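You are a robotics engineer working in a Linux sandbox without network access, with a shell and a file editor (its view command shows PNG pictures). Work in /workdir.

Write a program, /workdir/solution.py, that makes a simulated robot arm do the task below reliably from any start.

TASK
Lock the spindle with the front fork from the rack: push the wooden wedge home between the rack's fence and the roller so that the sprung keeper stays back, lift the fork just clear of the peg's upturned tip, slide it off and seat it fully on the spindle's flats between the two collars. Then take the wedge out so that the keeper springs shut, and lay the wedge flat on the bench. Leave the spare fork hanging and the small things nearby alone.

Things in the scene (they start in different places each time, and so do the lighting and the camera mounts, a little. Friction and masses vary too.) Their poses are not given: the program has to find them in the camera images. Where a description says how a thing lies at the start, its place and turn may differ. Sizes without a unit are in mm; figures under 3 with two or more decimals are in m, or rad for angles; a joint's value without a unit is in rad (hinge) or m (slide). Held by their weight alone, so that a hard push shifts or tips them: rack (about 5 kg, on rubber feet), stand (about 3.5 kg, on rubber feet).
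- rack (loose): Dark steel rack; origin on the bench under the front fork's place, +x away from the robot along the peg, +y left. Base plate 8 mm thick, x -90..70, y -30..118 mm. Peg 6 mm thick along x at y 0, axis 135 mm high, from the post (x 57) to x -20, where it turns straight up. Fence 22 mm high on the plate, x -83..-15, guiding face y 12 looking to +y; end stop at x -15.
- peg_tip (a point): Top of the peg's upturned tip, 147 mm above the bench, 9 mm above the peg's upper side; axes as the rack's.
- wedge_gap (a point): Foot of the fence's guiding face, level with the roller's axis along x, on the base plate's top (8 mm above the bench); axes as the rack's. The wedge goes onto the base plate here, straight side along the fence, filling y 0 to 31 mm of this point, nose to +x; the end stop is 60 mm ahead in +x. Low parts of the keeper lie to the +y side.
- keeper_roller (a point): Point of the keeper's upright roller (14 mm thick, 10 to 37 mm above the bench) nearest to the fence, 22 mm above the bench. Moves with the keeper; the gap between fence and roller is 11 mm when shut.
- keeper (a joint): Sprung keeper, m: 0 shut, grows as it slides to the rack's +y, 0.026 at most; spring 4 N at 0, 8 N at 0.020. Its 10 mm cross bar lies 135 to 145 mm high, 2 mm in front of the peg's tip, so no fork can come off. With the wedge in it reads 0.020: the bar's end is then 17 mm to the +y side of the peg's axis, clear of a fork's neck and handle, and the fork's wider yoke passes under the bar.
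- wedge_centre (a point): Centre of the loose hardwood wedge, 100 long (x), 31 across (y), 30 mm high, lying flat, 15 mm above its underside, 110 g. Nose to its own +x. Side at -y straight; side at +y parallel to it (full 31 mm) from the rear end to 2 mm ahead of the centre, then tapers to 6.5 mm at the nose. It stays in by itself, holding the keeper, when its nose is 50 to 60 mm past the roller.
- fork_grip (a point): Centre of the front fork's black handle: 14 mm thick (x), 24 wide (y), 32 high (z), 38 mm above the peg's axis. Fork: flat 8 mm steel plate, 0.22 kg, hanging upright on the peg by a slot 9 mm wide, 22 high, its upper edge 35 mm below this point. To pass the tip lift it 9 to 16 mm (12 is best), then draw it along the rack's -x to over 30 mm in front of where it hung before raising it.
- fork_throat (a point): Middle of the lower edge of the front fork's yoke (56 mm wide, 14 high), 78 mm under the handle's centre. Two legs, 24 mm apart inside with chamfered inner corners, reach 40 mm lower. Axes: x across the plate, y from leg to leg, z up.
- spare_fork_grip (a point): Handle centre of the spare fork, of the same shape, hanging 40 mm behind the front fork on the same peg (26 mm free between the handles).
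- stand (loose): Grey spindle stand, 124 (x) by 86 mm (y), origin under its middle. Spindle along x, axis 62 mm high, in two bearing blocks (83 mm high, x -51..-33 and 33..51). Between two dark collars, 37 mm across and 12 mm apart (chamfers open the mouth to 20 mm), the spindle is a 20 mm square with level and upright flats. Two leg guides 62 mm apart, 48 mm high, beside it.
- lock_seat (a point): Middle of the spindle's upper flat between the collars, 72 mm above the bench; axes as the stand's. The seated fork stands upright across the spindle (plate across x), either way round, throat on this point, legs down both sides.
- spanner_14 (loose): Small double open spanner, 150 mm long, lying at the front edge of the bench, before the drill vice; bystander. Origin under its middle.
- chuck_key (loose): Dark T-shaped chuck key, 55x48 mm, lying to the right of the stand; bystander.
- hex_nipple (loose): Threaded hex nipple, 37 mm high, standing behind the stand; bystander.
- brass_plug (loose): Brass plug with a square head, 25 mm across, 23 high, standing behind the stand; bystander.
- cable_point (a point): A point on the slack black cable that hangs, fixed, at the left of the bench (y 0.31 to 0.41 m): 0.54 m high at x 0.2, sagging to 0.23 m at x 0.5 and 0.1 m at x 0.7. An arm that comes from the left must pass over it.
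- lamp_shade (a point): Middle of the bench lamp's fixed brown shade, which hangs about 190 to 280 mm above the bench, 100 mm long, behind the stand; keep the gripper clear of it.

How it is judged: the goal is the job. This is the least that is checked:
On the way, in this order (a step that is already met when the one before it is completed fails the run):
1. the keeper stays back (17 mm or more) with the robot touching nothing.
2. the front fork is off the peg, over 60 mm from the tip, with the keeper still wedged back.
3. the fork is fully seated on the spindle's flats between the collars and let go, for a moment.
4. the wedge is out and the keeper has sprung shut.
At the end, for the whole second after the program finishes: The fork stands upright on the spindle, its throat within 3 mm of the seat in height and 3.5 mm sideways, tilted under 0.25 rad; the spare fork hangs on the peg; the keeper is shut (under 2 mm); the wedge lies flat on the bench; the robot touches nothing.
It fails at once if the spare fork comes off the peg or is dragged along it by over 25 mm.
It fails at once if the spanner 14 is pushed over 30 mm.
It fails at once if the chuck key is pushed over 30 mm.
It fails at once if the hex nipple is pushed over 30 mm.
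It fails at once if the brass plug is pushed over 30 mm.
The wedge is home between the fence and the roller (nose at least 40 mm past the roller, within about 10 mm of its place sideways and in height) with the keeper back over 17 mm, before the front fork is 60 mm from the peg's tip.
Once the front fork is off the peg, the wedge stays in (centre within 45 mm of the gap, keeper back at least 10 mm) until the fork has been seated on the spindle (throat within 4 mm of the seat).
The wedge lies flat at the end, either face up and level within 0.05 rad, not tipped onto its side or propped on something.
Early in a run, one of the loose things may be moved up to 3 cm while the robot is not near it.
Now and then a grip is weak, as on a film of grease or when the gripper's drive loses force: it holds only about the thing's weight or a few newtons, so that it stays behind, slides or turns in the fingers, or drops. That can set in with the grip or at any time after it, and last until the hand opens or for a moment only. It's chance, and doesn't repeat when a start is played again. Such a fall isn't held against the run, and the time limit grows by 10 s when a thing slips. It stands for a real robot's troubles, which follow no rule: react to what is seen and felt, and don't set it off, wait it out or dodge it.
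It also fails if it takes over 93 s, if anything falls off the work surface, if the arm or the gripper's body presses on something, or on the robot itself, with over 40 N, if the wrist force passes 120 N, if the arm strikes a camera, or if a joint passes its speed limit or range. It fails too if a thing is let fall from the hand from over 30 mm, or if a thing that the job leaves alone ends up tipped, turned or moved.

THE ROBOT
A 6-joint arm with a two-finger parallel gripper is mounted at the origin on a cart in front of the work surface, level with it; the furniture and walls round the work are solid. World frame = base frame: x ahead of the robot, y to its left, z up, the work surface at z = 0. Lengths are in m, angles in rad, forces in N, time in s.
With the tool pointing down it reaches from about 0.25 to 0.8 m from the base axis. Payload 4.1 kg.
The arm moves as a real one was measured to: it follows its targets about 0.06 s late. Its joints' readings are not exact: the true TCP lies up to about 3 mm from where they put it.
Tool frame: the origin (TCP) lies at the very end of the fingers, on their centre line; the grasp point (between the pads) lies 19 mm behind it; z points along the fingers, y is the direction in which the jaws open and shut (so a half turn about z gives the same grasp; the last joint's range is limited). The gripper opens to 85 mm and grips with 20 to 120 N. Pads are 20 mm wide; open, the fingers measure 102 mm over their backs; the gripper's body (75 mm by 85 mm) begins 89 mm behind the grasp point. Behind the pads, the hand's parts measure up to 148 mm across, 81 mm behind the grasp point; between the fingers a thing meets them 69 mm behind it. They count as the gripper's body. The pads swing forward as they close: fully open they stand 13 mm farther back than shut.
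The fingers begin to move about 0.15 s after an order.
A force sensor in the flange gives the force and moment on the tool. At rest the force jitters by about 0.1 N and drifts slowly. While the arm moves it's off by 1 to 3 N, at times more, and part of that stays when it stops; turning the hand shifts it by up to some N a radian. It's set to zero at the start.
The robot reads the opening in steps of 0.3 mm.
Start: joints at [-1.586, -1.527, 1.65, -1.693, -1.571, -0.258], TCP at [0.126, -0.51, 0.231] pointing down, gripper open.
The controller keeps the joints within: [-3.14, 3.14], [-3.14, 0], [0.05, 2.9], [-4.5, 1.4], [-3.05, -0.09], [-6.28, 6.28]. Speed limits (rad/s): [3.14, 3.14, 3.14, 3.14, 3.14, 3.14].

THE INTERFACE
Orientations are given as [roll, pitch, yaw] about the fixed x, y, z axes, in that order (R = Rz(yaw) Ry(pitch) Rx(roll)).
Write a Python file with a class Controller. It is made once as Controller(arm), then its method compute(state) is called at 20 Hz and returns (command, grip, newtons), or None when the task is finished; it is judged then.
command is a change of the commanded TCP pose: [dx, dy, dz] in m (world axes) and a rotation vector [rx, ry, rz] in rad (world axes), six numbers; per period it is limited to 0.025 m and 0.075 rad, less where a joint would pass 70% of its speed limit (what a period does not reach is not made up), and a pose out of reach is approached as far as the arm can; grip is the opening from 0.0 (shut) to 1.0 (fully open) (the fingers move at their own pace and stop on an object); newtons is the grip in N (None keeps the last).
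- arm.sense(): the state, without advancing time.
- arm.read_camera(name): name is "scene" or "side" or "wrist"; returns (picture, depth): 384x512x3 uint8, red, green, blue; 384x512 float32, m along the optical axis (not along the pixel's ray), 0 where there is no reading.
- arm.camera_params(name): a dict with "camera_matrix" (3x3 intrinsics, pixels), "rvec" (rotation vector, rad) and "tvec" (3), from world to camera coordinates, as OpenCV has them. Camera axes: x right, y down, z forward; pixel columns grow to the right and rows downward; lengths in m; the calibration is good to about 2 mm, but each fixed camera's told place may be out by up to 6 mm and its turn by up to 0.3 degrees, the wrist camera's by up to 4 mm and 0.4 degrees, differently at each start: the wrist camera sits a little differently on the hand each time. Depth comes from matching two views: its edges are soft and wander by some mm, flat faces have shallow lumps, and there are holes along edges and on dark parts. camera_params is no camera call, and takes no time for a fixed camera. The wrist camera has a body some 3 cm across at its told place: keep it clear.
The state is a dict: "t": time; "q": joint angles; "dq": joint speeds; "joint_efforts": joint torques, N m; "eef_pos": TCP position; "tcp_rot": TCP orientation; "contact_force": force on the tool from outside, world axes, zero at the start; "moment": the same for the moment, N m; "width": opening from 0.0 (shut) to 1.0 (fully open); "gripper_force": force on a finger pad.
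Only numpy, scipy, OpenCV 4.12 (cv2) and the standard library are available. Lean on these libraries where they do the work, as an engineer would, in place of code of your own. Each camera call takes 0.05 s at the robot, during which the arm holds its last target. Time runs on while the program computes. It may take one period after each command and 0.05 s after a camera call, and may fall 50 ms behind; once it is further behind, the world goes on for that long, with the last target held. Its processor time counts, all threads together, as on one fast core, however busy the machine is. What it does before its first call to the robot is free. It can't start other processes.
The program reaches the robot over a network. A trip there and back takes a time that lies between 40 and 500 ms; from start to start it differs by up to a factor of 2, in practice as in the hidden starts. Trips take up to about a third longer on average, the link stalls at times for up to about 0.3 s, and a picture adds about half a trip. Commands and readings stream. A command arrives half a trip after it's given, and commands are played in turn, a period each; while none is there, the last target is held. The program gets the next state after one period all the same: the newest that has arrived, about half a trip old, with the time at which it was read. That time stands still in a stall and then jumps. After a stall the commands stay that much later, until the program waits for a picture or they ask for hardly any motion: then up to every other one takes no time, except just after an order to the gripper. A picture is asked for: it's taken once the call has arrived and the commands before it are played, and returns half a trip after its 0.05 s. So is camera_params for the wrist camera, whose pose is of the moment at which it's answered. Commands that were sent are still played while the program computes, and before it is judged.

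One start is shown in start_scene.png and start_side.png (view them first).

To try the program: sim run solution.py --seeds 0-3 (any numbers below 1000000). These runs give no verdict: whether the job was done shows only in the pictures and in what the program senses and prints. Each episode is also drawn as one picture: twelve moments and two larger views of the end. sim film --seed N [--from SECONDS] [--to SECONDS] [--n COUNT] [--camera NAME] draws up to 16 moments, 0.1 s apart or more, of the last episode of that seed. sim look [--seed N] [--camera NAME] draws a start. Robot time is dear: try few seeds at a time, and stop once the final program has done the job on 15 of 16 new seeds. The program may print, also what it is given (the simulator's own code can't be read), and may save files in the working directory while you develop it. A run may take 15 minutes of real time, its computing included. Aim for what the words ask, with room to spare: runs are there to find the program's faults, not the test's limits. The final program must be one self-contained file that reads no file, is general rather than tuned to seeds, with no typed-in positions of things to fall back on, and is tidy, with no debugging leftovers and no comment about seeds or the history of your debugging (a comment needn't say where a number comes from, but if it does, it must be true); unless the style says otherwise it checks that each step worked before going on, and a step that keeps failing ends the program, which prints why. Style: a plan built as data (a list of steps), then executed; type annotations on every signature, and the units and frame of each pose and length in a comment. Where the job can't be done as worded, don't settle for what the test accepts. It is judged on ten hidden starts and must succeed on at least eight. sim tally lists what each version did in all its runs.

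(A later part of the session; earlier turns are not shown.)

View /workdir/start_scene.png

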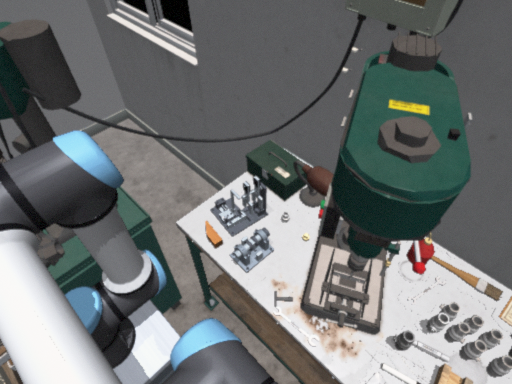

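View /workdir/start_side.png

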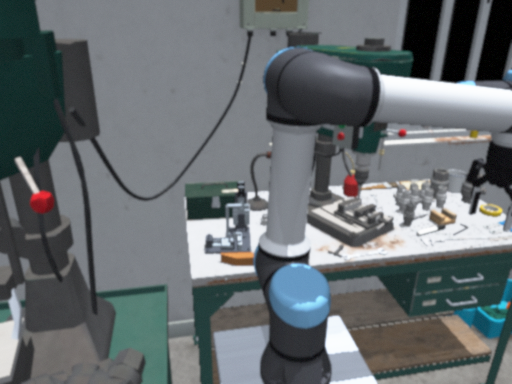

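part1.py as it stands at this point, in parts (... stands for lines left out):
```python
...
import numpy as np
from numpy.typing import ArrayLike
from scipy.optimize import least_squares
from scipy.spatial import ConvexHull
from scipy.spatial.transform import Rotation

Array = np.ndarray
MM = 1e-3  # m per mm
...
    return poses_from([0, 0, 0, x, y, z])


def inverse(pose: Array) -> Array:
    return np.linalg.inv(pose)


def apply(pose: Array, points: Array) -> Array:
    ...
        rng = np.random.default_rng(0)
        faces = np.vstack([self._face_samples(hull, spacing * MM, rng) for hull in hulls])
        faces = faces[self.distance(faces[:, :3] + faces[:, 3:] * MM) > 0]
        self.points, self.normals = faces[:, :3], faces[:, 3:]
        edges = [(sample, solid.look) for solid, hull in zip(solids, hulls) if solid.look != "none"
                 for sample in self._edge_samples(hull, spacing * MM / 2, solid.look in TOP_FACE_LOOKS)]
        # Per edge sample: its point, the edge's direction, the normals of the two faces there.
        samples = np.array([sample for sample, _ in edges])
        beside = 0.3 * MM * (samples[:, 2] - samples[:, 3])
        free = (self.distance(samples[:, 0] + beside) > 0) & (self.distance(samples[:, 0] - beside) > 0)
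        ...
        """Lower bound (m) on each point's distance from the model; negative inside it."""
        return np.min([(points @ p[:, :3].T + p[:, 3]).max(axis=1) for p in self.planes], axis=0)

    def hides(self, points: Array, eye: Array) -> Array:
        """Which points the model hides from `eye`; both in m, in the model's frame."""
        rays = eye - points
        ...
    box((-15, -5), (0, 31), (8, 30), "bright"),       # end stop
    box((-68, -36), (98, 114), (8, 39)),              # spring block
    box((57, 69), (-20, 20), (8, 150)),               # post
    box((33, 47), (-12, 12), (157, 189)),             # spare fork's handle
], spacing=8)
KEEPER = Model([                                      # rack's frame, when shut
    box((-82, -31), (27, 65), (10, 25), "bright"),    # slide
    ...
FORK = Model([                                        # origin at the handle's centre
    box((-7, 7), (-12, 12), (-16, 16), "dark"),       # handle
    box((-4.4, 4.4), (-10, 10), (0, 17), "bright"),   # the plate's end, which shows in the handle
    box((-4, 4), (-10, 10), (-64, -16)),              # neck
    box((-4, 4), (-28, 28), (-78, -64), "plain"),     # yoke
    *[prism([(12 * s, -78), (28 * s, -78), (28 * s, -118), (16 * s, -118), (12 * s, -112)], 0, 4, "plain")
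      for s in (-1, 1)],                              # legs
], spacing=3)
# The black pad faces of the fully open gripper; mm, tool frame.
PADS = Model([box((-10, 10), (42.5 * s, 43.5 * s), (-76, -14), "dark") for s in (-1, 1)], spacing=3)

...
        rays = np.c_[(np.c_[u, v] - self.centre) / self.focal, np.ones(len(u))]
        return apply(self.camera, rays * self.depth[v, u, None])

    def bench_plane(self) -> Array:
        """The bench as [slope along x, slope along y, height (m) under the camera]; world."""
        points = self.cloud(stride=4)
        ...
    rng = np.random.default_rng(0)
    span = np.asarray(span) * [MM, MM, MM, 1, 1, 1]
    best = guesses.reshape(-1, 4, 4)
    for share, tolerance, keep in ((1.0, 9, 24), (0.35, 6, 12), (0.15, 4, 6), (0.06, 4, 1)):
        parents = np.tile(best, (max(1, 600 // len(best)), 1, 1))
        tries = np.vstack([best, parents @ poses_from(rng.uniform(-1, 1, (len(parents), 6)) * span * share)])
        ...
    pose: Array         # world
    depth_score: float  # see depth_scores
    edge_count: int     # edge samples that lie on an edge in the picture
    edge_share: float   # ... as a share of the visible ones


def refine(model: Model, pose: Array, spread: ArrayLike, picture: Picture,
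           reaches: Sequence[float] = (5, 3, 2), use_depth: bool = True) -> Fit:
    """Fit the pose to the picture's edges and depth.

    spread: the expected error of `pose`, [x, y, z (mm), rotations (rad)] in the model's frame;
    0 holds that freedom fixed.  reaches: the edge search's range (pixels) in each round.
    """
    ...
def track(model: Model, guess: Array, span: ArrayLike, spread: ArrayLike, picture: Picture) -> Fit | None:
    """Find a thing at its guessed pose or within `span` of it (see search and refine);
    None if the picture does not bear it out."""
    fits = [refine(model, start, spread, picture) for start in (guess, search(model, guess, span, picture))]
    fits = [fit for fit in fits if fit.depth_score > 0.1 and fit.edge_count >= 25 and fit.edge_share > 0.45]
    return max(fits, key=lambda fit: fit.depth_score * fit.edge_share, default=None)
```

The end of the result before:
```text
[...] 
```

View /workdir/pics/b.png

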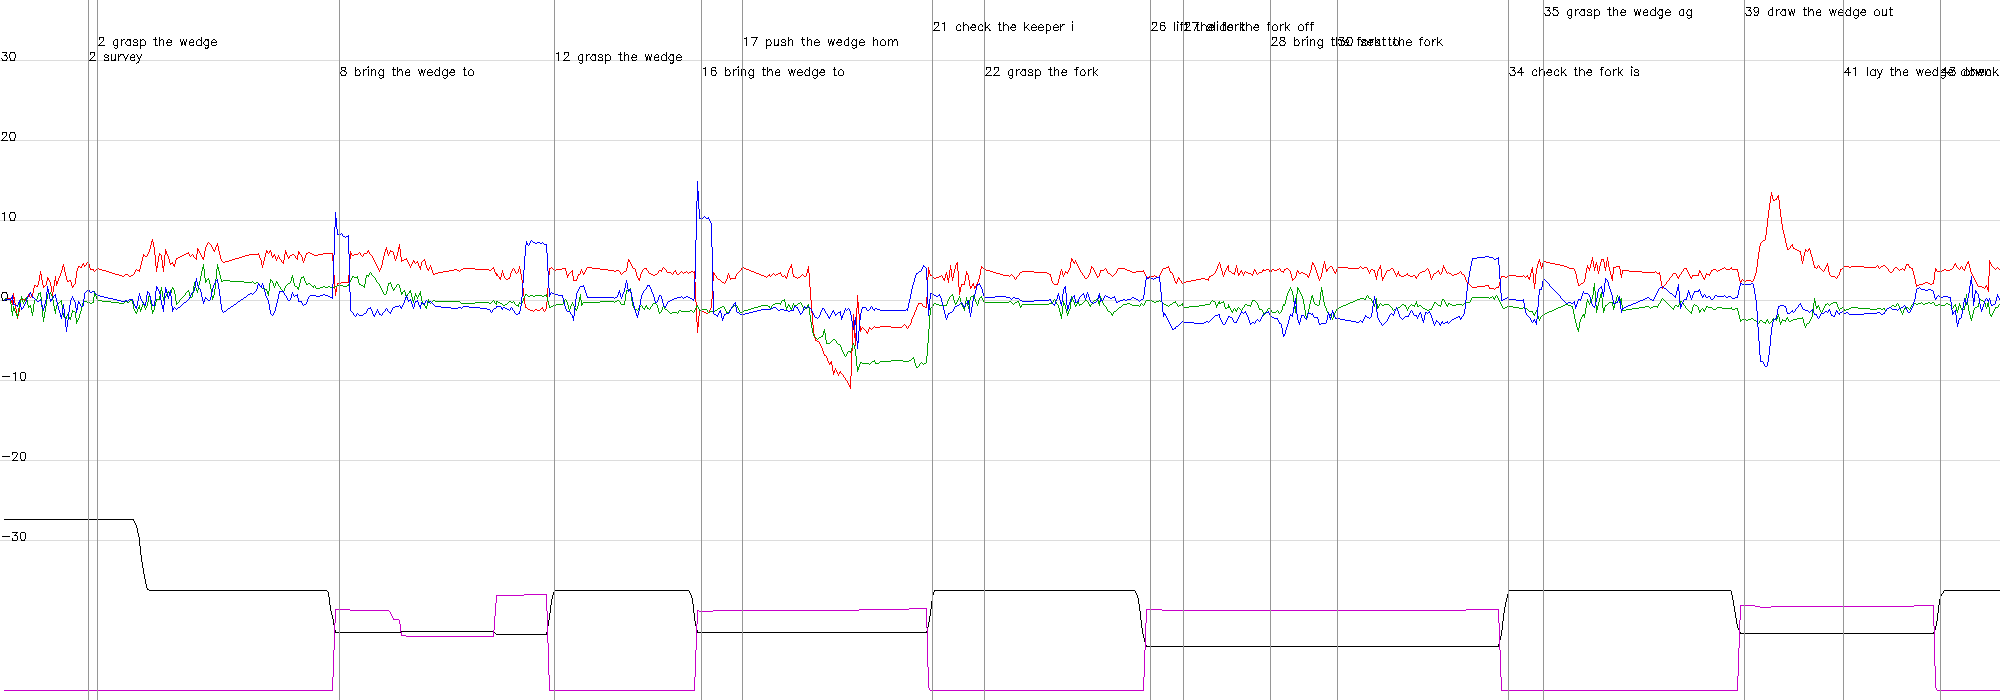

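```bash
cd /workdir; python3 - <<'E'
s=open('part1.py').read()
def rep(a,b):
    global s
    assert a in s,a
    s=s.replace(a,b)
rep("import Rotation\n","import Rotation, Slerp\n")
rep('''def inverse(pose: Array) -> Array:
''','''def inverse(pose: Array) -> Array:
    """The parent frame's pose in the pose's own frame."""
''')
rep('''    box((33, 47), (-12, 12), (157, 189)),             # spare fork's handle
''','''    box((-23, 57), (-3, 3), (132, 138)),              # peg
    box((33, 47), (-12, 12), (109, 189)),             # spare fork: handle and neck ...
    box((36, 44), (-28, 28), (55, 109)),              # ... yoke and legs
''')
rep('''box((-4, 4), (-10, 10), (-64, -16)),              # neck''','''box((-4, 4), (-10, 10), (-64, -16), "plain"),     # neck''')
rep('''# The black pad faces''','''HAND = Model([                                        # tool frame; half open, with room to spare
    box((-11, 11), (12, 33), (-60, 0)),               # fingers
    box((-11, 11), (-33, -12), (-60, 0)),
    box((-22, 22), (-70, 70), (-110, -60)),           # knuckles
    box((-45, 45), (-50, 50), (-360, -105)),          # body and wrist
    box((40, 90), (-5, 45), (-215, -165)),            # camera
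], spacing=30)
# The black pad faces''')
rep("samples = np.array([sample for sample, _ in edges])","samples = np.array([sample for sample, _ in edges]).reshape(-1, 4, 3)")
rep('''        self.points, self.normals =''','''        self.corners = np.vstack([hull.points for hull in hulls])
        self.points, self.normals =''')
rep('''    def hides(''','''    def distance_at(self, pose: Array, points: Array) -> Array:
        """The same, with the model at `pose` and the points (m) in the world."""
        return self.distance(apply(inverse(pose), points))

    def hides(''')
rep("((1.0, 9, 24), (0.35, 6, 12), (0.15, 4, 6), (0.06, 4, 1))","((1.0, 6, 24), (0.35, 5, 12), (0.15, 4, 6), (0.06, 4, 1))")
rep('''    edge_share: float   # ... as a share of the visible ones
''','''    edge_share: float   # ... as a share of the visible ones


def best_fit(fits: Sequence[Fit | None]) -> Fit | None:
    """The best of the fits that the picture bears out."""
    good = [fit for fit in fits if fit and fit.depth_score > 0.1 and fit.edge_count >= 25 and fit.edge_share > 0.5]
    return max(good, key=lambda fit: fit.depth_score * fit.edge_share ** 2, default=None)
''')
a=s.index("    fits = [refine(model, start")
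s=s[:a]+'''    return best_fit([refine(model, start, spread, picture) for start in (guess, search(model, guess, span, picture))])


def find_anywhere(model: Model, landmarks: Array, height: float, headings: Array, picture: Picture) -> Fit | None:
    """Find a near-level thing whose origin is at `height` (m, world) and near one of the landmark
    points (m, world), turned near one of the headings (rad)."""
    cells, counts = np.unique(np.rint(landmarks[:, :2] / (12 * MM)), axis=0, return_counts=True)
    guesses = [[x, y, height, 0, 0, yaw] for x, y in cells[counts >= 2] * 12 * MM for yaw in headings]
    if not guesses:
        return None
    guesses = poses_from(guesses)
    guesses = guesses[np.argsort(-depth_scores(model, guesses, picture, 7 * MM))]
    fits = []
    while len(guesses) and len(fits) < 3:
        fits.append(track(model, guesses[0], (14, 14, 0, 0, 0, 0.2), (3, 3, 2, 0, 0, 0.03), picture))
        apart = np.linalg.norm(guesses[:, :3, 3] - guesses[0, :3, 3], axis=1) > 20 * MM
        guesses = guesses[apart | (guesses[:, :3, 0] @ guesses[0, :3, 0] < 0.9)]
    return best_fit(fits)


def find_wedge(picture: Picture) -> Fit | None:
    """Find the wedge wherever its colour shows over the bench."""
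    points = picture.cloud(picture.wood)
    points = points[(points[:, 2] > 15 * MM) & (points[:, 2] < 90 * MM)]
    if len(points) == 0:
        return None
    return find_anywhere(WEDGE, points, np.percentile(points[:, 2], 65) - 15 * MM,
                         np.linspace(-np.pi, np.pi, 24, endpoint=False), picture)


def find_fallen_fork(strays: Array, picture: Picture) -> Fit | None:
    """Find the fork, lying any way, among points (m, world) that no known thing explains."""
    pairs = KDTree(strays).query_pairs(7 * MM, output_type="ndarray")
    links = coo_matrix((np.ones(len(pairs)), pairs.T), shape=(len(strays), len(strays)))
    labels = connected_components(links, directed=False)[1]
    fits = []
    for label in np.argsort(-np.bincount(labels))[:8]:
        points = strays[labels == label]
        if len(points) < 40 or np.ptp(points, axis=0).max() > 170 * MM:
            continue
        length, _, normal = np.linalg.svd(points - points.mean(axis=0), full_matrices=False)[2]
        plane = np.eye(4)
        plane[:3] = np.c_[normal, np.cross(length, normal), length, points.mean(axis=0)]
        guesses = np.array([plane @ turn(x=angle) @ shift(z=z) for z in (15, 35, 55, 75, 95)
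                            for angle in np.linspace(0, 2 * np.pi, 24, endpoint=False)])
        guesses = guesses[np.argsort(-depth_scores(FORK, guesses, picture, 8 * MM))[:8]]
        rough = search(FORK, guesses, (6, 12, 12, 0.15, 0.1, 0.15), picture)
        fits.append(track(FORK, rough, (3, 5, 8, 0.08, 0.06, 0.15), (2, 3, 3, 0.05, 0.05, 0.08), picture))
    return best_fit(fits)
'''
rep("from scipy.spatial import ConvexHull\n","from scipy.sparse import coo_matrix\nfrom scipy.sparse.csgraph import connected_components\nfrom scipy.spatial import ConvexHull, KDTree\n")
rep('''    def bench_plane(''','''    def smooth(self) -> Array:
        """Mask of the pixels away from jumps in depth, where readings float in mid-air."""
        known = np.where(self.depth > 0, self.depth, cv2.medianBlur(self.depth.astype(np.float32), 3))
        return cv2.morphologyEx(known, cv2.MORPH_GRADIENT, np.ones((3, 3))) < 10 * MM

    def bench_plane(''')
open('part1.py','w').write(s)
E
cat > part2.py <<'E'


def keeper_travel(rack: Array, picture: Picture) -> float:
    """How far (mm) the keeper of the rack at this pose stands back."""
    rough = search(KEEPER, rack @ shift(y=12), (0, 14, 0, 0, 0, 0), picture)
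    return float(offset(rack, refine(KEEPER, rough, (0, 4, 0, 0, 0, 0), picture).pose)[1])


# ---------------------------------------------------------------------------------- robot

Command = tuple[Array, float, float]   # pose change (m, rad; world), opening (0..1), grip (N)
Action = Generator[Command, None, Any]

PERIOD = 0.05         # s
FULL_OPENING = 85.0   # mm
OPENING = 50.0        # mm, round the wedge or the fork's handle
PAD_GIVE = 2.0        # mm by which the opening reads less than the gripped thing's width
GRIP_FORCE = 40.0     # N; a blocked thing slides in the pads before the wrist is overloaded
HAND_DOWN = turn(x=np.pi)  # the tool's frame in the frame of a thing gripped from above

# The arm's wrist: m from the TCP to the last two axes' crossing, from there to the first wrist
# axis, and from there sideways to the base axis; the shoulder's place (m, world).
WRIST_BACK, WRIST_LINK, WRIST_SIDE, SHOULDER = 0.308, 0.100, 0.133, np.array([0, 0, 0.1625])
# Lower and upper (x, y) bounds (m, world) within which the wrist misses the drill press, the
# lamp and the cable.
WRIST_ROOM = np.array([[0.1, -0.21], [0.66, 0.27]])


def elbow_room(tool: Array) -> float:
    """Distance (m) from the shoulder to the first wrist joint at this tool pose (world): small
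    when the arm folds onto itself, and 0 when the wrist would leave its free room."""
    wrist = tool[:3, 3] - WRIST_BACK * tool[:3, 2]
    radius = np.hypot(*wrist[:2])
    before_drill = wrist[0] < 0.36 and wrist[1] < 0
    if radius < 1.5 * WRIST_SIDE or not (before_drill or np.all((WRIST_ROOM[0] < wrist[:2]) & (wrist[:2] < WRIST_ROOM[1]))):
        return 0.0
    base = np.arctan2(wrist[1], wrist[0]) - np.arcsin(WRIST_SIDE / radius)
    left = np.array([-np.sin(base), np.cos(base), 0])
    link = np.cross(tool[:3, 2], left)
    return float(np.linalg.norm(wrist - WRIST_LINK * link / np.linalg.norm(link) - WRIST_SIDE * left - SHOULDER))


class StepFailed(Exception):
    """A step did not have its effect; the text says what was seen or felt."""


class Robot:
    """Motions, the gripper and the wrist camera, as generators of one command per period."""

    def __init__(self, arm: Any) -> None:
        self.arm = arm
        self.state = arm.sense()
        self.target = self.tool()             # commanded tool pose, world
        self.opening = FULL_OPENING           # mm, commanded
        self.held_width: float | None = None  # mm, while something is gripped
        told = arm.camera_params("wrist")
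        self.intrinsics = np.array(told["camera_matrix"])
        camera = inverse(poses_from(np.r_[np.ravel(told["tvec"]), np.ravel(told["rvec"])]))
        self.mount = inverse(self.tool()) @ camera  # the camera's pose in the tool's frame
        self.depth_scale = 1.0
        self.bench_z = 0.0                    # m, world: the bench as the joint readings place it
        self.bench_ranges: list[tuple[float, float]] = []  # m: camera z (world), unscaled range

    def tool(self) -> Array:
        """The tool's pose (world) as last read."""
        pose = np.eye(4)
        pose[:3, :3] = Rotation.from_euler("xyz", self.state["tcp_rot"]).as_matrix()
        pose[:3, 3] = self.state["eef_pos"]
        return pose

    def wound_heading(self) -> float:
        """The target's heading (rad, world), with the whole turns that the last joint has made."""
        q, wrapped = self.state["q"], heading(self.target)
        return wrapped + 2 * np.pi * round((q[0] - q[5] - wrapped) / (2 * np.pi))

    def width(self) -> float:
        """The opening (mm) as last read."""
        return self.state["width"] * FULL_OPENING

    def force(self) -> Array:
        """The force (N, world axes) on the tool as last read."""
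        return np.array(self.state["contact_force"])

    def step_to(self, pose: Array) -> Action:
        """One period that moves the target to `pose` (world); fails if the gripped thing is gone."""
        spin = Rotation.from_matrix(pose[:3, :3] @ self.target[:3, :3].T).as_rotvec()
        change = np.r_[pose[:3, 3] - self.target[:3, 3], spin]
        self.target = pose
        yield change, self.opening / FULL_OPENING, GRIP_FORCE
        if self.held_width is not None and self.width() < self.held_width - 6:
            self.held_width = None
            raise StepFailed("it has slipped out of the fingers")

    def pause(self, seconds: float) -> Action:
        for _ in range(round(seconds / PERIOD)):
            yield from self.step_to(self.target)

    def move(self, *waypoints: Array, speed: float, force_limit: float = np.inf) -> Action:
        """Move through tool poses (world) at `speed` (m/s), rounding the corners a little.

        If the force changes by over force_limit (N), go back to where that was felt and fail.
        """
        ramp = 5  # periods to reach full speed
        knots = np.array([self.target, *waypoints])
        spin_rate = 1.1 if knots[:, 2, 2].max() < -0.95 else 0.6  # rad/s; a leaning hand swings the arm
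        turns = Rotation.from_matrix(knots[:, :3, :3])
        legs = np.maximum(np.linalg.norm(np.diff(knots[:, :3, 3], axis=0), axis=1) / speed,
                          (turns[1:] * turns[:-1].inv()).magnitude() / spin_rate)
        times = np.r_[0, np.cumsum(legs + 1e-6)]
        ticks = np.arange(2 - ramp, np.ceil(times[-1] / PERIOD) + ramp) * PERIOD
        *places, phases = (np.convolve(np.interp(ticks, times, column), np.ones(ramp) / ramp, "valid")
                           for column in (*knots[:, :3, 3].T, times))
        path = poses_from(np.c_[np.transpose(places), Slerp(times, turns)(phases.clip(0, times[-1])).as_rotvec()])
        before = self.force()
        for pose in path:
            yield from self.step_to(pose)
            yield from self.guard(before, force_limit)
        if np.isfinite(force_limit):
            yield from self.settle()
            yield from self.guard(before, force_limit)

    def guard(self, before: Array, force_limit: float) -> Action:
        """Back off and fail if the force differs from `before` by over force_limit (both N)."""
        force = np.linalg.norm(self.force() - before)
        if force > force_limit:
            yield from self.move(self.tool(), speed=0.1)
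            raise StepFailed(f"the way is blocked ({force:.0f} N)")

    def settle(self) -> Action:
        """Come to rest and let the readings, which arrive late, catch up."""
        yield from self.pause(0.15)
        self.arm.camera_params("wrist")  # answered only once all commands have been played
        yield from self.catch_up()

    def catch_up(self) -> Action:
        """Wait for a reading of the arm at rest, and adopt its pose if it fell short."""
        self.state = self.arm.sense()
        for _ in range(20):
            if np.abs(self.state["dq"]).max() < 0.02 and np.linalg.norm(offset(self.target, self.tool())[:3]) < 4:
                return
            yield from self.step_to(self.target)
        if np.linalg.norm(self.force()) < 25:  # N; under a greater load the arm is only deflected
            self.target = self.tool()

    def release(self) -> Action:
        """Open the fingers and wait for them."""
        self.opening, self.held_width = OPENING, None
        for _ in range(50):
            if self.width() > OPENING - 4:
                return
            yield from self.step_to(self.target)
        raise StepFailed("the fingers do not open")

    def grip(self, width: float) -> Action:
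        """Close the fingers on a thing `width` (mm) wide."""
        self.opening = 0.0
        readings = {self.state["t"]: self.width()}
        for _ in range(50):
            yield from self.step_to(self.target)
            readings[self.state["t"]] = self.width()
            widths = list(readings.values())
            if len(widths) > 3 and widths[-1] < widths[0] - 3 and np.ptp(widths[-3:]) < 0.4:
                break
        if abs(self.width() + PAD_GIVE - width) > 3.5:
            raise StepFailed(f"the fingers closed to {self.width():.0f} mm, not {width:.0f} mm")
        self.held_width = self.width()

    def look(self) -> Action:
        """Come to rest and return a wrist Picture."""
        yield from self.pause(0.2)
        colour, depth = self.arm.read_camera("wrist")
        yield from self.catch_up()
        return Picture(colour, depth * self.depth_scale, self.intrinsics, self.tool() @ self.mount)

    def calibrate_mount(self, picture: Picture) -> None:
        """Correct the camera's mount, and the picture: its tilt from the bench, which is level,
        and its place and twist from the pads of the fully open gripper."""
        tool = picture.camera @ inverse(self.mount)
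        slope_x, slope_y, _ = picture.bench_plane()
        picture.camera[:3, :3] = turn(-slope_y, slope_x)[:3, :3] @ picture.camera[:3, :3]
        pads = refine(PADS, tool, (4, 4, 4, 0, 0, 0.01), picture, (10, 7, 4, 2, 2), use_depth=False)
        if pads.edge_share < 0.55:
            raise StepFailed("the pads cannot be made out")
        self.mount = inverse(pads.pose) @ picture.camera
        picture.camera = tool @ self.mount

    def calibrate_depth(self, picture: Picture) -> None:
        """Correct the depth's scale, and the picture, from the bench's range at the heights
        seen so far: camera z = scale * range + bench z, with the bench near z = 0."""
        camera_z = picture.camera[2, 3]
        self.bench_ranges.append((camera_z, (camera_z - picture.bench_plane()[2]) / self.depth_scale))
        heights, ranges = np.transpose(self.bench_ranges)
        terms = np.vstack([np.c_[ranges, np.ones(len(ranges))], [0, 0.08]])
        scale, self.bench_z = np.linalg.lstsq(terms, np.r_[heights, 0], rcond=None)[0]
        picture.depth = picture.depth * float(scale / self.depth_scale)
        self.depth_scale = float(scale)


# ------------------------------------------------------------------------------------ job

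# Tool poses (world) that pass in front of the drill press and overlook the work area.
APPROACH = shift(310, -200, 300) @ turn(z=-0.5) @ HAND_DOWN
OVERLOOK = shift(440, -20, 310) @ HAND_DOWN
TRAVEL_Z = 215.0  # mm above the bench: the fingertips pass over the rack and the stand
RACK_VIEW = shift(-90, 15, TRAVEL_Z) @ HAND_DOWN   # tool pose in the rack's frame
STAND_VIEW = shift(-30, 0, TRAVEL_Z) @ HAND_DOWN   # tool pose in the stand's frame

WEDGE_WIDTH = 31.0                # mm
WEDGE_GRASP = shift(-38, 0, -8)   # TCP in the wedge's frame: the rear, which stays outside the rack
WEDGE_CARRY_Z = 27.0              # mm above the bench, of its centre
WEDGE_WITH_FINGERS = np.vstack([  # points (m, wedge's frame) that must stay clear of things
    WEDGE.corners, WEDGE.points[::4], apply(WEDGE_GRASP, box((-12, 12), (-32, 32), (0, 60)).corners * MM)])
# The wedge's centre in the rack's frame (mm), 1 mm off the fence and 2 mm over the plate ...
WEDGE_READY = shift(-146, 28.5, 25)    # ... with its nose 6 mm before the plate
WEDGE_PUSHED = shift(-66.5, 28.5, 25)  # ... with its nose 1.5 mm before the end stop
WEDGE_HOME = shift(-66.5, 27.5, 23)    # ... and at rest there

FORK_WIDTH = 24.0                 # mm, of the handle
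FORK_GRASP = shift(0, 0, -19)     # TCP in the fork's frame
FORK_THROAT = shift(0, 0, -78)    # in the fork's frame
FORK_HUNG = shift(0, 0, 173)      # the handle's centre in the rack's frame
FORK_SEATED = shift(0, 0, 150)    # the handle's centre in the stand's frame
FORK_LIFT = 12.0                  # mm, to pass the peg's tip
FORK_DRAWN_X = -55.0              # mm, rack's frame: past the tip and the keeper's bar
FORK_CARRY_Z = 228.0              # mm above the bench, of the handle: the legs pass over the stand
MAX_LEAN = 0.92                   # rad of the hand from the vertical
MIN_ELBOW_ROOM = 0.17             # m, see elbow_room


class Job:
    """What is known of the scene, and the actions that the plan is made of.

    Spans and spreads (see search and refine) are [x, y, z (mm), rotations (rad)] in the
    thing's own frame.
    """

    rack: Array         # poses in the world, first set by survey
    stand: Array
    wedge: Array
    fork: Array
    in_hand: Array      # the gripped thing's pose in the tool's frame
    bench_edges: Array  # lines a x + b y + c = 0 (m, world) round the bench top, negative inside
    obstacles: Array    # points (m, world) on everything round a fallen fork

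    def __init__(self, robot: Robot) -> None:
        self.robot = robot
        self.fork_place = "unknown"  # or "peg", "hand", "fallen", "seat"

    # ---- moving

    def at_height(self, pose: Array, z: float) -> Array:
        """The pose (world) moved to z (mm) above the bench."""
        return shift(z=z - self.height(pose)) @ pose

    def height(self, pose: Array) -> float:
        """The pose's height (mm) above the bench."""
        return float(pose[2, 3] - self.robot.bench_z) / MM

    def held_pose(self) -> Array:
        """The gripped thing's pose (world) at the tool's target."""
        return self.robot.target @ self.in_hand

    def carry(self, *poses: Array, speed: float, force_limit: float = np.inf) -> Action:
        """Move the gripped thing through poses (world); see Robot.move."""
        yield from self.robot.move(*[pose @ inverse(self.in_hand) for pose in poses],
                                   speed=speed, force_limit=force_limit)

    def travel(self, goal: Array) -> Action:
        """Take the empty hand to a tool pose (world), over the top unless it is close by."""
        here, wound = self.robot.target, self.robot.wound_heading()
        z = max(self.height(here), self.height(goal))
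        if np.linalg.norm(goal[:2, 3] - here[:2, 3]) > 45 * MM or abs(heading(goal) - wound) > 1.2:
            z = max(z, TRAVEL_Z)
        over = [self.at_height(here, z), self.at_height(goal, z)]
        if abs(heading(goal) - wound) > 2.2:  # turn upright, the way that unwinds the last joint
            over[1:1] = [poses_from([*(over[0][:3, 3] * (1 - u) + over[1][:3, 3] * u), 0, 0,
                                     wound * (1 - u) + heading(goal) * u]) @ HAND_DOWN for u in (0.2, 0.5, 0.8)]
        yield from self.robot.move(*over, goal, speed=0.3)

    def grasp(self, tool: Array, thing: Array, width: float) -> Action:
        """Come down on a thing `width` (mm) wide and grip it; both poses in the world."""
        yield from self.travel(shift(z=45) @ tool)
        yield from self.robot.move(tool, speed=0.07, force_limit=25)
        self.in_hand = inverse(tool) @ thing
        yield from self.robot.grip(width)

    def let_go(self) -> Action:
        yield from self.robot.release()

    # ---- seeing

    def look(self, *needed: str) -> Action:
        """Return a Picture, having followed the rack and the stand in it; the needed ones must show."""
        picture = yield from self.robot.look()
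        for name, model in (("rack", RACK), ("stand", STAND)):
            fit = track(model, getattr(self, name), (35, 35, 0, 0, 0, 0.1), (3, 3, 2, 0, 0, 0.03), picture)
            if fit and (name in needed or (fit.edge_share > 0.7 and fit.edge_count > 45)):
                setattr(self, name, fit.pose)
            elif name in needed:
                raise StepFailed(f"the {name} cannot be made out")
        return picture

    def see_held(self, model: Model, span: ArrayLike, picture: Picture) -> Array:
        """Update where the gripped thing sits; return how it has moved in the fingers (see offset)."""
        tool = picture.camera @ inverse(self.robot.mount)
        fit = track(model, tool @ self.in_hand, span, (3, 0.5, 3, 0, 0.05, 0), picture)  # the pads fix roll and yaw
        if fit is None:
            raise StepFailed("the thing in the fingers cannot be made out")
        moved = offset(tool @ self.in_hand, fit.pose)
        self.in_hand = inverse(tool) @ fit.pose
        return moved

    def check_grip(self, model: Model, span: ArrayLike, picture: Picture) -> None:
        """Fail unless the gripped thing still sits where it did and the pads still press on it."""
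        moved = self.see_held(model, span, picture)
        if np.linalg.norm(moved[:3]) > 4.5 or abs(moved[4]) > 0.08:
            raise StepFailed(f"it has slipped {np.linalg.norm(moved[:3]):.0f} mm in the fingers")
        if self.robot.state["gripper_force"] < GRIP_FORCE / 2:
            raise StepFailed("the grip has gone weak")

    def fixtures(self) -> list[tuple[Model, Array]]:
        """The rack, its keeper both shut and back, and the stand, with their poses (world)."""
        return [(RACK, self.rack), (KEEPER, self.rack), (KEEPER, self.rack @ shift(y=20)), (STAND, self.stand)]

    def clearance(self, points: Array) -> float:
        """Least distance (mm) of points (m, world) from the fixtures."""
        return min(model.distance_at(pose, points).min() for model, pose in self.fixtures()) / MM

    def bench_margin(self, points: Array) -> float:
        """Least distance (mm) of points (m, world) inside the bench's edge."""
        return -(points[:, :2] @ self.bench_edges[:, :2].T + self.bench_edges[:, 2]).max() / MM

    def go_to_overlook(self) -> Action:
        yield from self.robot.move(APPROACH, OVERLOOK, speed=0.35)

    def survey(self) -> Action:
        picture = yield from self.robot.look()
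        self.robot.calibrate_mount(picture)
        self.robot.calibrate_depth(picture)
        cloud, bench = picture.cloud(), self.robot.bench_z
        peg_high, spindle_high = (cloud[np.abs(cloud[:, 2] - z * MM) < 9 * MM] for z in (141, 76))
        away = np.linspace(-1.5, 1.5, 13)  # rad: +x is away from the robot; the stand is symmetric
        for name, fit in (("rack", find_anywhere(RACK, peg_high, bench, away, picture)),
                          ("stand", find_anywhere(STAND, spindle_high, bench, away, picture)),
                          ("wedge", find_wedge(picture))):
            if fit is None:
                raise StepFailed(f"the {name} cannot be found")
            setattr(self, name, fit.pose)
        self.fork = self.rack @ FORK_HUNG
        level = cloud[np.abs(cloud[:, 2] - bench) < 2 * MM, :2]
        crowded = KDTree(level).query_ball_point(level, 8 * MM, return_length=True) >= 6
        self.bench_edges = ConvexHull(level[crowded]).equations

    # ---- the wedge

    def see_wedge(self, picture: Picture) -> None:
        """Find the wedge lying free: where it was last, or wherever its colour shows."""
        anywhere = find_wedge(picture)
        fit = best_fit([track(WEDGE, guess, (30, 20, 8, 0, 0.25, 0.2), (3, 3, 2, 0.005, 0.05, 0.03), picture)
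                        for guess in [levelled(self.wedge)] + ([anywhere.pose] if anywhere else [])])
        if fit is None:
            raise StepFailed("the wedge cannot be made out")
        self.wedge = fit.pose

    def grasp_wedge(self) -> Action:
        self.robot.opening = OPENING
        yield from self.travel(self.at_height(levelled(self.wedge @ WEDGE_GRASP), 105) @ HAND_DOWN)
        picture = yield from self.look()
        self.robot.calibrate_depth(picture)
        self.see_wedge(picture)
        rear = self.wedge @ WEDGE_GRASP
        pitch = offset(levelled(rear), rear)[4]  # rad; only a propped wedge has any
        tool = levelled(rear) @ turn(y=pitch if abs(pitch) > 0.035 else 0.0) @ HAND_DOWN
        yield from self.grasp(tool, self.wedge, WEDGE_WIDTH)

    def drop_wedge(self) -> Action:
        """Give up this grip; the wedge is never carried more than 12 mm above its support."""
        if self.robot.held_width is not None:
            self.wedge = self.held_pose()
        yield from self.robot.release()

    def draw_wedge(self) -> Action:
        """If the wedge's nose is over the rack's plate, draw it straight back until it is clear."""
        if RACK.distance_at(self.rack, apply(self.held_pose(), WEDGE.corners)).min() > 3 * MM:
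            return
        lifted = shift(z=2) @ self.held_pose()
        back = -150 - offset(self.rack, lifted)[0]  # mm along the rack's x
        yield from self.carry(lifted, speed=0.03)
        yield from self.carry(shift(*self.rack[:3, 0] * min(back, 0)) @ lifted, speed=0.06, force_limit=30)

    def wedge_path(self, goal: Array) -> list[Array]:
        """Wedge poses (world) that lead low over the bench to `goal`, round the fixtures."""
        start = self.at_height(levelled(self.held_pose()), WEDGE_CARRY_Z)
        swing = offset(start, goal)[5]

        def path(bulge: Array) -> list[Array]:  # bulge: m, world, at the path's middle
            return [poses_from([*(start[:3, 3] * (1 - u) + goal[:3, 3] * u + bulge * np.sin(np.pi * u)),
                                0, 0, heading(start) + swing * u]) for u in np.linspace(0, 1, 9)]

        def merit(bulge: Array) -> float:
            poses = path(bulge)[1:-1]
            gap = self.clearance(np.vstack([apply(pose, WEDGE_WITH_FINGERS) for pose in poses]))
            margin = self.bench_margin(np.array(poses)[:, :3, 3])
            return min(gap, 12) + min(margin, 25) - 0.1 * np.linalg.norm(bulge) / MM

        return path(max((self.rack[:3, :3] @ [x, y, 0] * MM for x in (0, -12, -25) for y in (0, 20, 40)), key=merit))

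    def bring_wedge(self) -> Action:
        yield from self.draw_wedge()
        path = self.wedge_path(self.rack @ WEDGE_READY)
        yield from self.carry(path[0], speed=0.08)
        yield from self.carry(*path[1:], speed=0.12, force_limit=30)
        picture = yield from self.look("rack")
        self.check_grip(WEDGE, (30, 0, 12, 0, 0.3, 0), picture)

    def push_wedge(self) -> Action:
        yield from self.carry(self.rack @ WEDGE_READY, speed=0.08)
        yield from self.carry(self.rack @ WEDGE_PUSHED, speed=0.045, force_limit=32)
        picture = yield from self.look("rack")
        self.see_held(WEDGE, (55, 0, 8, 0, 0.2, 0), picture)
        error = offset(self.rack @ WEDGE_HOME, self.held_pose())
        if error[0] < -4 or abs(error[2]) > 6 or abs(error[4]) > 0.08:
            raise StepFailed(f"the wedge has slipped and is {-error[0]:.0f} mm short of home")
        yield from self.carry(shift(z=0.8 - error[2]) @ self.held_pose(), speed=0.03)
        yield from self.robot.release()
        self.wedge = self.rack @ WEDGE_HOME

    def check_keeper_back(self) -> Action:
        yield from self.travel(self.rack @ RACK_VIEW)
        picture = yield from self.look("rack")
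        travel = keeper_travel(self.rack, picture)
        if travel < 18:
            raise StepFailed(f"the keeper is only {travel:.0f} mm back")

    def take_wedge_out(self) -> Action:
        yield from self.draw_wedge()
        picture = yield from self.look()
        self.check_grip(WEDGE, (30, 0, 12, 0, 0.3, 0), picture)

    def lay_wedge(self) -> Action:
        def pose(place: Sequence[float]) -> Array:  # place: x, y (mm) and yaw (rad) in the rack's frame
            return self.rack @ shift(place[0], place[1], 15.5) @ turn(z=place[2])

        def merit(place: Sequence[float]) -> float:
            gap = self.clearance(apply(pose(place), WEDGE_WITH_FINGERS))
            margin = self.bench_margin(apply(pose(place), WEDGE.corners))
            return 5 * min(gap, 9) + min(margin, 8) - 3 * place[2] - 0.03 * np.hypot(place[0] + 150, place[1] - 28)

        rest = pose(max(itertools.product((-152, -146, -140, -132), (28, 48, 68), (0, 0.5, 0.8, 1.1)), key=merit))
        yield from self.carry(*self.wedge_path(shift(z=9) @ rest), speed=0.1)
        yield from self.carry(rest, speed=0.025, force_limit=20)
        yield from self.robot.release()
        self.wedge = rest

    def check_wedge_out(self) -> Action:
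        yield from self.robot.move(self.at_height(self.robot.target, 140),
                                   self.rack @ shift(-130, 28, 150) @ HAND_DOWN, speed=0.25)
        picture = yield from self.look("rack")
        self.see_wedge(picture)
        travel = keeper_travel(self.rack, picture)
        if travel > 2:
            raise StepFailed(f"the keeper is still {travel:.0f} mm back")
        if tilt(self.wedge) > 0.04 or self.height(self.wedge) > 17.5:
            raise StepFailed("the wedge does not lie flat on the bench")

    # ---- the fork

    def seat_error(self) -> Array:
        """Where the fork's throat is from the seat: mm, stand's axes."""
        return offset(self.stand @ FORK_SEATED @ FORK_THROAT, self.fork @ FORK_THROAT)[:3]

    def find_fork(self) -> Action:
        """Look where the fork was last: on the peg or in the stand; failing that, everywhere."""
        self.robot.opening = OPENING
        by_stand = np.linalg.norm(offset(self.stand, self.fork)[:2]) < 50
        by_peg = np.linalg.norm(offset(self.rack, self.fork)[:2]) < 80
        if by_stand or by_peg:
            yield from self.travel(self.stand @ STAND_VIEW if by_stand else self.rack @ RACK_VIEW)
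            picture = yield from self.look("stand" if by_stand else "rack")
            guess = self.stand @ FORK_SEATED if by_stand else self.rack @ FORK_HUNG
            fit = track(FORK, guess, (16, 4, 4, 0.1, 0.15, 0.2), (3, 2, 2, 0.04, 0.04, 0.04), picture)
            if fit and self.classify_fork(fit.pose) != "fallen":
                return
        yield from self.find_fallen_fork()

    def classify_fork(self, pose: Array) -> str:
        """Note the fork's pose (world) and return its place."""
        self.fork = pose
        on_peg, in_seat = np.abs(offset(self.rack @ FORK_HUNG, pose)[:3]), np.abs(self.seat_error())
        if tilt(pose) < 0.3 and np.all(on_peg < (25, 8, 5)):
            self.fork_place = "peg"
        elif tilt(pose) < 0.22 and np.all(in_seat < (3.2, 3.2, 2.5)):
            self.fork_place = "seat"
        else:
            self.fork_place = "fallen"
        return self.fork_place

    def grasp_fork(self) -> Action:
        self.fork = self.rack @ shift(x=offset(self.rack, self.fork)[0]) @ FORK_HUNG
        yield from self.grasp(self.fork @ FORK_GRASP @ HAND_DOWN, self.fork, FORK_WIDTH)

    def lift_fork(self) -> Action:
        yield from self.carry(shift(z=FORK_LIFT) @ self.fork, speed=0.04)
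        picture = yield from self.robot.look()
        self.check_grip(FORK, (10, 0, 16, 0, 0.2, 0), picture)

    def slide_fork_off(self) -> Action:
        lifted = shift(z=FORK_LIFT) @ self.fork
        yield from self.carry(lifted, lifted @ shift(x=FORK_DRAWN_X - offset(self.rack, lifted)[0]),
                              speed=0.05, force_limit=12)
        yield from self.carry(self.rack @ shift(FORK_DRAWN_X, 0, FORK_CARRY_Z - 10),
                              self.rack @ shift(FORK_DRAWN_X, -45, FORK_CARRY_Z), speed=0.16)
        self.fork_place = "hand"

    def hang_fork_back(self) -> Action:
        """After a failure at the rack: let the fork down on the peg if it is still over it."""
        self.fork_place = "unknown"
        if self.robot.held_width is not None:
            picture = yield from self.robot.look()
            self.see_held(FORK, (15, 0, 20, 0, 0.6, 0), picture)
            slot_x = offset(self.rack, self.held_pose() @ shift(z=-45))[0]  # mm
            if slot_x < -24:  # past the tip after all
                yield from self.carry(self.rack @ shift(FORK_DRAWN_X, 0, self.height(self.held_pose())), speed=0.05)
                yield from self.carry(self.rack @ shift(FORK_DRAWN_X, 0, FORK_CARRY_Z), speed=0.1)
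                self.fork_place = "hand"
                return
            yield from self.carry(self.rack @ shift(x=max(slot_x + 5, 0), z=2) @ FORK_HUNG, speed=0.03)
        yield from self.robot.release()

    def seated_pose(self, in_hand: Array) -> Array:
        """The seated fork (world), turned so that a hand leaning on it leans towards the robot."""
        leaning = inverse(in_hand)[0, 2] < -0.3
        return self.stand @ FORK_SEATED @ turn(z=np.pi * leaning)

    def bring_fork(self) -> Action:
        yield from self.carry(self.at_height(self.seated_pose(self.in_hand), FORK_CARRY_Z), speed=0.16)
        picture = yield from self.look("stand")
        self.see_held(FORK, (12, 0, 28, 0, 0.4, 0), picture)

    def seat_fork(self) -> Action:
        seated = self.seated_pose(self.in_hand)
        yield from self.carry(shift(z=55) @ seated, speed=0.1)
        free = self.robot.force()
        for depth in (0.5, 1.5, 2.5, 3.5):  # mm past the seat, until the spindle is felt
            yield from self.carry(shift(z=-depth) @ seated, speed=0.04, force_limit=30)
            if (self.robot.force() - free)[2] > 4:
                break
        yield from self.robot.release()
        self.fork, self.fork_place = seated, "unknown"

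    def recover_fork(self) -> Action:
        """After a failure away from the rack: raise the fork if it is still held, else open up."""
        if self.robot.held_width is None:
            self.fork, self.fork_place = self.held_pose(), "unknown"
            yield from self.robot.release()
        else:
            yield from self.carry(self.at_height(self.held_pose(), FORK_CARRY_Z), speed=0.08)

    def check_fork_seated(self) -> Action:
        yield from self.find_fork()
        if self.fork_place != "seat":
            raise StepFailed(f"the fork's throat is {np.round(self.seat_error())} mm off the seat")

    # ---- a fallen fork

    def find_fallen_fork(self) -> Action:
        self.fork_place = "unknown"
        yield from self.travel(OVERLOOK)
        picture = yield from self.look()
        known = [*self.fixtures(), (WEDGE, self.wedge)]
        points = picture.cloud(picture.smooth(), stride=1)
        heights = (points[:, 2] - self.robot.bench_z) / MM
        points = points[(heights > 4) & (heights < 250) & (np.linalg.norm(points - OVERLOOK[:3, 3], axis=1) < 0.42)]
        strays = points[np.min([model.distance_at(pose, points) for model, pose in known], axis=0) > 4 * MM]
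        fit = find_fallen_fork(strays, picture)
        if fit is None:
            raise StepFailed("the fork cannot be found")
        self.classify_fork(fit.pose)
        others = strays[FORK.distance_at(fit.pose, strays) > 6 * MM][::4]
        self.obstacles = np.vstack([others] + [apply(pose, model.points) for model, pose in known])

    def fork_grasp(self, fork: Array, for_seating: bool) -> Array | None:
        """A free tool pose (world) for gripping the handle of a fork at this pose, if any.

        The hand may lean about the jaws' axis.  For seating it must not lean further from the
        fork's own axis than it can lean from the vertical at the stand.
        """
        options = []
        for flip, lean, reach in itertools.product(
                (0, np.pi), np.arange(0, MAX_LEAN, 0.1) if for_seating else np.arange(-2, 2.01, 0.15),
                (19, 10, 4, 2, 0, -2)):  # rad, rad, mm of the TCP past the handle's centre
            grip = turn(y=lean) @ shift(z=-reach) @ HAND_DOWN  # tool pose in the fork's frame
            tool = fork @ turn(z=flip) @ grip
            from_vertical = np.pi - tilt(tool)
            if from_vertical > MAX_LEAN or apply(tool, HAND.corners)[:, 2].min() < self.robot.bench_z + 0.5 * MM:
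                continue
            room = elbow_room(tool)
            if for_seating:
                room = min(room, elbow_room(self.seated_pose(inverse(grip)) @ grip))
            if room > MIN_ELBOW_ROOM:
                cost = max(from_vertical, lean * for_seating) + 0.05 * abs(heading(tool)) - 0.02 * reach
                options.append((cost, tool))
        for _, tool in sorted(options, key=lambda option: option[0])[:40]:
            if all(HAND.distance_at(shift(z=z) @ tool, self.obstacles).min() > 0 for z in (0, 30, 60, 100)):
                return tool
        return None

    def take_fallen_fork(self, tool: Array) -> Action:
        """Grip the fallen fork with the tool at this pose (world), and raise it."""
        flipped = self.fork[:3, 1] @ tool[:3, 1] > 0
        yield from self.travel(self.at_height(tool, TRAVEL_Z))
        yield from self.grasp(tool, self.fork @ turn(z=np.pi * flipped), FORK_WIDTH)
        yield from self.carry(shift(z=30) @ self.held_pose(), speed=0.05, force_limit=25)
        yield from self.carry(self.at_height(self.held_pose(), FORK_CARRY_Z), speed=0.15)

    def turn_fallen_fork(self) -> Action:
        """If the fork cannot be gripped for seating where it lies, lay it where it can."""
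        if self.fork_grasp(self.fork, for_seating=True) is not None:
            return
        tool = self.fork_grasp(self.fork, for_seating=False)
        if tool is None:
            raise StepFailed("the hand cannot get at the fork's handle")
        # Flat before the rack, plate across z; x, y (mm) and the legs' heading (rad), rack's frame.
        places = [self.rack @ shift(x, y, 8) @ turn(z=legs) @ turn(y=-np.pi / 2) for legs, y, x in itertools.product(
            (1.57, 1.3, 1.85, -1.57), (20, 0, 40, -20, 60, 90), (-165, -155, -180))]
        for place in places:
            outline = apply(place, FORK.corners)
            if (self.bench_margin(outline) > 3 and FORK.distance_at(place, self.obstacles).min() > 6 * MM
                    and self.fork_grasp(place, for_seating=True) is not None):
                break
        else:
            raise StepFailed("there is no free place to turn the fork")
        yield from self.take_fallen_fork(tool)
        place = place @ turn(z=np.pi * (self.held_pose()[2, 0] < 0))  # keep the same face up
        yield from self.carry(self.at_height(place, FORK_CARRY_Z), shift(z=25) @ place, speed=0.18)
        yield from self.carry(shift(z=2) @ place, speed=0.03, force_limit=25)
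        yield from self.robot.release()
        yield from self.find_fallen_fork()

    def pick_up_fallen_fork(self) -> Action:
        tool = self.fork_grasp(self.fork, for_seating=True)
        if tool is None:
            raise StepFailed("the fork cannot be gripped for seating")
        yield from self.take_fallen_fork(tool)
        self.fork_place = "hand"

    def leave_fallen_fork(self) -> Action:
        """After a failure with the fork low down: open the hand and start the search afresh."""
        self.fork_place = "unknown"
        yield from self.robot.release()


# ----------------------------------------------------------------------------------- plan

@dataclass(frozen=True)
class Step:
    name: str
    action: Callable[[Job], Action]              # raises StepFailed unless it worked
    resume: str                                  # the step to go on from after a failure ...
    undo: Callable[[Job], Action] | None = None  # ... once this has been done
    if_fork: str | None = None                   # the step is skipped unless the fork is there


PLAN = [
    Step("go to the overlook", Job.go_to_overlook, "go to the overlook"),
    Step("survey", Job.survey, "survey"),

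    Step("grasp the wedge", Job.grasp_wedge, "grasp the wedge", Job.drop_wedge),
    Step("bring the wedge to the gap", Job.bring_wedge, "grasp the wedge", Job.drop_wedge),
    Step("push the wedge home", Job.push_wedge, "grasp the wedge", Job.drop_wedge),
    Step("check the keeper is back", Job.check_keeper_back, "grasp the wedge"),

    Step("find the fork", Job.find_fork, "find the fork", if_fork="unknown"),
    Step("grasp the fork", Job.grasp_fork, "find the fork", Job.hang_fork_back, if_fork="peg"),
    Step("lift the fork", Job.lift_fork, "find the fork", Job.hang_fork_back, if_fork="peg"),
    Step("slide the fork off", Job.slide_fork_off, "find the fork", Job.hang_fork_back, if_fork="peg"),
    Step("turn the fallen fork", Job.turn_fallen_fork, "find the fork", Job.leave_fallen_fork, if_fork="fallen"),
    Step("pick up the fallen fork", Job.pick_up_fallen_fork, "find the fork", Job.leave_fallen_fork, if_fork="fallen"),
    Step("bring the fork to the stand", Job.bring_fork, "find the fork", Job.recover_fork, if_fork="hand"),
    Step("seat the fork", Job.seat_fork, "find the fork", Job.recover_fork, if_fork="hand"),
    Step("check the fork is seated", Job.check_fork_seated, "find the fork", if_fork="unknown"),

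    Step("grasp the wedge again", Job.grasp_wedge, "grasp the wedge again", Job.drop_wedge),
    Step("take the wedge out", Job.take_wedge_out, "grasp the wedge again", Job.drop_wedge),
    Step("lay the wedge down", Job.lay_wedge, "grasp the wedge again", Job.drop_wedge),
    Step("check the wedge is out", Job.check_wedge_out, "grasp the wedge again"),
]
MAX_FAILURES = 3  # of any one step


class Controller:
    """Executes PLAN."""

    def __init__(self, arm: Any) -> None:
        self.robot = Robot(arm)
        self.commands = self.execute(Job(self.robot))

    def compute(self, state: dict[str, Any]) -> Command | None:
        self.robot.state = state
        return next(self.commands, None)

    def report(self, text: str) -> None:
        print(f"{self.robot.state['t']:.1f} s: {text}")

    def attempt(self, name: str, action: Action) -> Action:
        """Run an action; return whether it worked."""
        try:
            yield from action
        except StepFailed as failure:
            self.report(f"'{name}' failed: {failure}")
            return False
        return True

    def execute(self, job: Job) -> Action:
        names = [step.name for step in PLAN]
        failures = dict.fromkeys(names, 0)
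        index = 0
        while index < len(PLAN):
            step = PLAN[index]
            if step.if_fork not in (None, job.fork_place) or (yield from self.attempt(step.name, step.action(job))):
                index += 1
                continue
            failures[step.name] += 1
            if failures[step.name] == MAX_FAILURES:
                self.report(f"giving up: '{step.name}' has failed {MAX_FAILURES} times")
                return
            if step.undo is not None:
                yield from self.attempt(f"undo {step.name}", step.undo(job))
            index = names.index(step.resume)
        self.report("done: the spindle is locked, the keeper is shut and the wedge is on the bench")
E
sed -i 's/box((-4, 4), (-10, 10), (-64, -16), "plain"),     # neck/box((-4, 4), (-10, 10), (-64, -16), "plain"),     # neck/' part1.py
sh mk.sh; cat > t5.py <<'E'
from dv import *
for f in sorted(glob.glob('data/r_*')):
    o=pickle.load(open(f,'rb'));p=o['pics'][0];pic=Picture(p['colour'],p['depth'],p['K'],p['camera']);c=pic.cloud()
    r=o['poses']['rack'];s=o['poses']['stand'];t=time.time()
    away=np.linspace(-1.5,1.5,13)
    g=find_anywhere(RACK,c[abs(c[:,2]-.141)<.009],0,away,pic);h=find_anywhere(STAND,c[abs(c[:,2]-.076)<.009],0,away,pic);w=find_wedge(pic)
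    print(f,offset(r,g.pose)[[0,1,5]],'%.2f %.2f'%(g.depth_score,g.edge_share),offset(s,h.pose)[[0,1,5]],'%.2f %.2f'%(h.depth_score,h.edge_share),'%.2f %.2f'%(w.depth_score,w.edge_share),round(time.time()-t,2))
    pads=refine(PADS,p['tool'],(4,4,4,0,0,.01),pic,(10,7,4,2,2),False);print('      pads',offset(p['tool'],pads.pose),round(pads.edge_share,2))
print(elbow_room(shift(126,-510,231)@HAND_DOWN),np.hypot(.408,.539-.1625))
E
OMP_NUM_THREADS=1 python3 t5.py; python3 refit.py FORK | awk '{print}' | cut -c1-120
```

```text
data/r_222055_1496.pkl [ 0.103 -0.695 -0.   ] 0.36 0.97 [ -6.747 -14.004  -0.004] 0.42 0.97 0.70 1.00 0.37
      pads [ 0.025 -0.006 -0.024  0.     0.    -0.001] 0.98
data/r_222171_1643.pkl [-0.04  -0.155 -0.001] 0.43 0.97 [ 0.008 -0.072 -0.   ] 0.34 0.95 0.71 1.00 0.37
      pads [-0.001 -0.001  0.003  0.    -0.     0.   ] 0.99
data/r_222205_1635.pkl [ 0.04  -0.401  0.001] 0.34 0.93 [ 8.014 18.51   0.001] 0.31 0.98 0.73 1.00 0.38
      pads [-0.002  0.002  0.004  0.    -0.     0.   ] 0.98
data/r_222205_1638.pkl [ 0.274 -0.336 -0.002] 0.31 0.87 [-0.264  0.421  0.001] 0.37 0.93 0.71 1.00 0.38
      pads [-0.004  0.003 -0.008  0.     0.     0.   ] 1.0
data/r_222207_1640.pkl [ 0.073 -0.371  0.004] 0.35 0.96 [19.196 -5.632  0.004] 0.35 0.94 0.74 0.75 0.38
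      pads [-0.002  0.001 -0.008  0.    -0.     0.   ] 0.99
data/r_222401_1796.pkl [-0.254 -0.471 -0.001] 0.34 0.98 [-15.849  17.496   0.001] 0.35 0.98 0.70 0.99 0.41
      pads [-0.004  0.004 -0.004 -0.     0.     0.   ] 0.99
data/r_222401_1798.pkl [-0.072 -0.462  0.   ] 0.38 0.96 [-0.147 -0.375 -0.004] 0.37 0.92 0.67 1.00 0.41
      pads [ 0.005  0.     0.001  0.    -0.    -0.   ] 1.0
data/r_222416_1795.pkl [-0.348 -0.58  -0.002] 0.43 0.97 [  9.597 -14.763  -0.002] 0.34 0.95 0.71 1.00 0.4
      pads [-0.001 -0.001  0.003  0.    -0.     0.   ] 0.99
data/r_222419_1794.pkl [-0.029 -0.329  0.003] 0.33 0.96 [18.718  6.576  0.002] 0.34 0.99 0.77 1.00 0.42
      pads [-0.003  0.002 -0.004 -0.    -0.     0.   ] 0.99
data/r_222450_1840.pkl [ 0.165 -0.6   -0.003] 0.33 0.95 [-16.003  -4.534   0.007] 0.39 0.94 0.69 1.00 0.38
      pads [-0.007  0.004 -0.001  0.     0.     0.   ] 0.97
data/r_222465_1858.pkl [ 0.151 -0.398  0.   ] 0.38 0.98 [-0.183 -0.714  0.002] 0.40 0.94 0.76 1.00 0.39
      pads [-0.003 -0.    -0.004 -0.     0.    -0.   ] 0.98
0.5553335590808376 0.5551722705611295
data/r_222055_1496.pkl
 31.7 grasp the fork               [ 1.675 -0.177 -0.116  0.164  0.154  0.643] d 0.39 n 101 e 0.87 [61.677 10.176 42.117
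Traceback (most recent call last):
  File "/workdir/refit.py", line 10, in <module>
    spread=HELD_SPREAD if spread[3]==0 and spread[4]>0 else spread;r=track(getattr(S,n),g,span,spread,pic)
           ^^^^^^^^^^^
NameError: name 'HELD_SPREAD' is not defined
```

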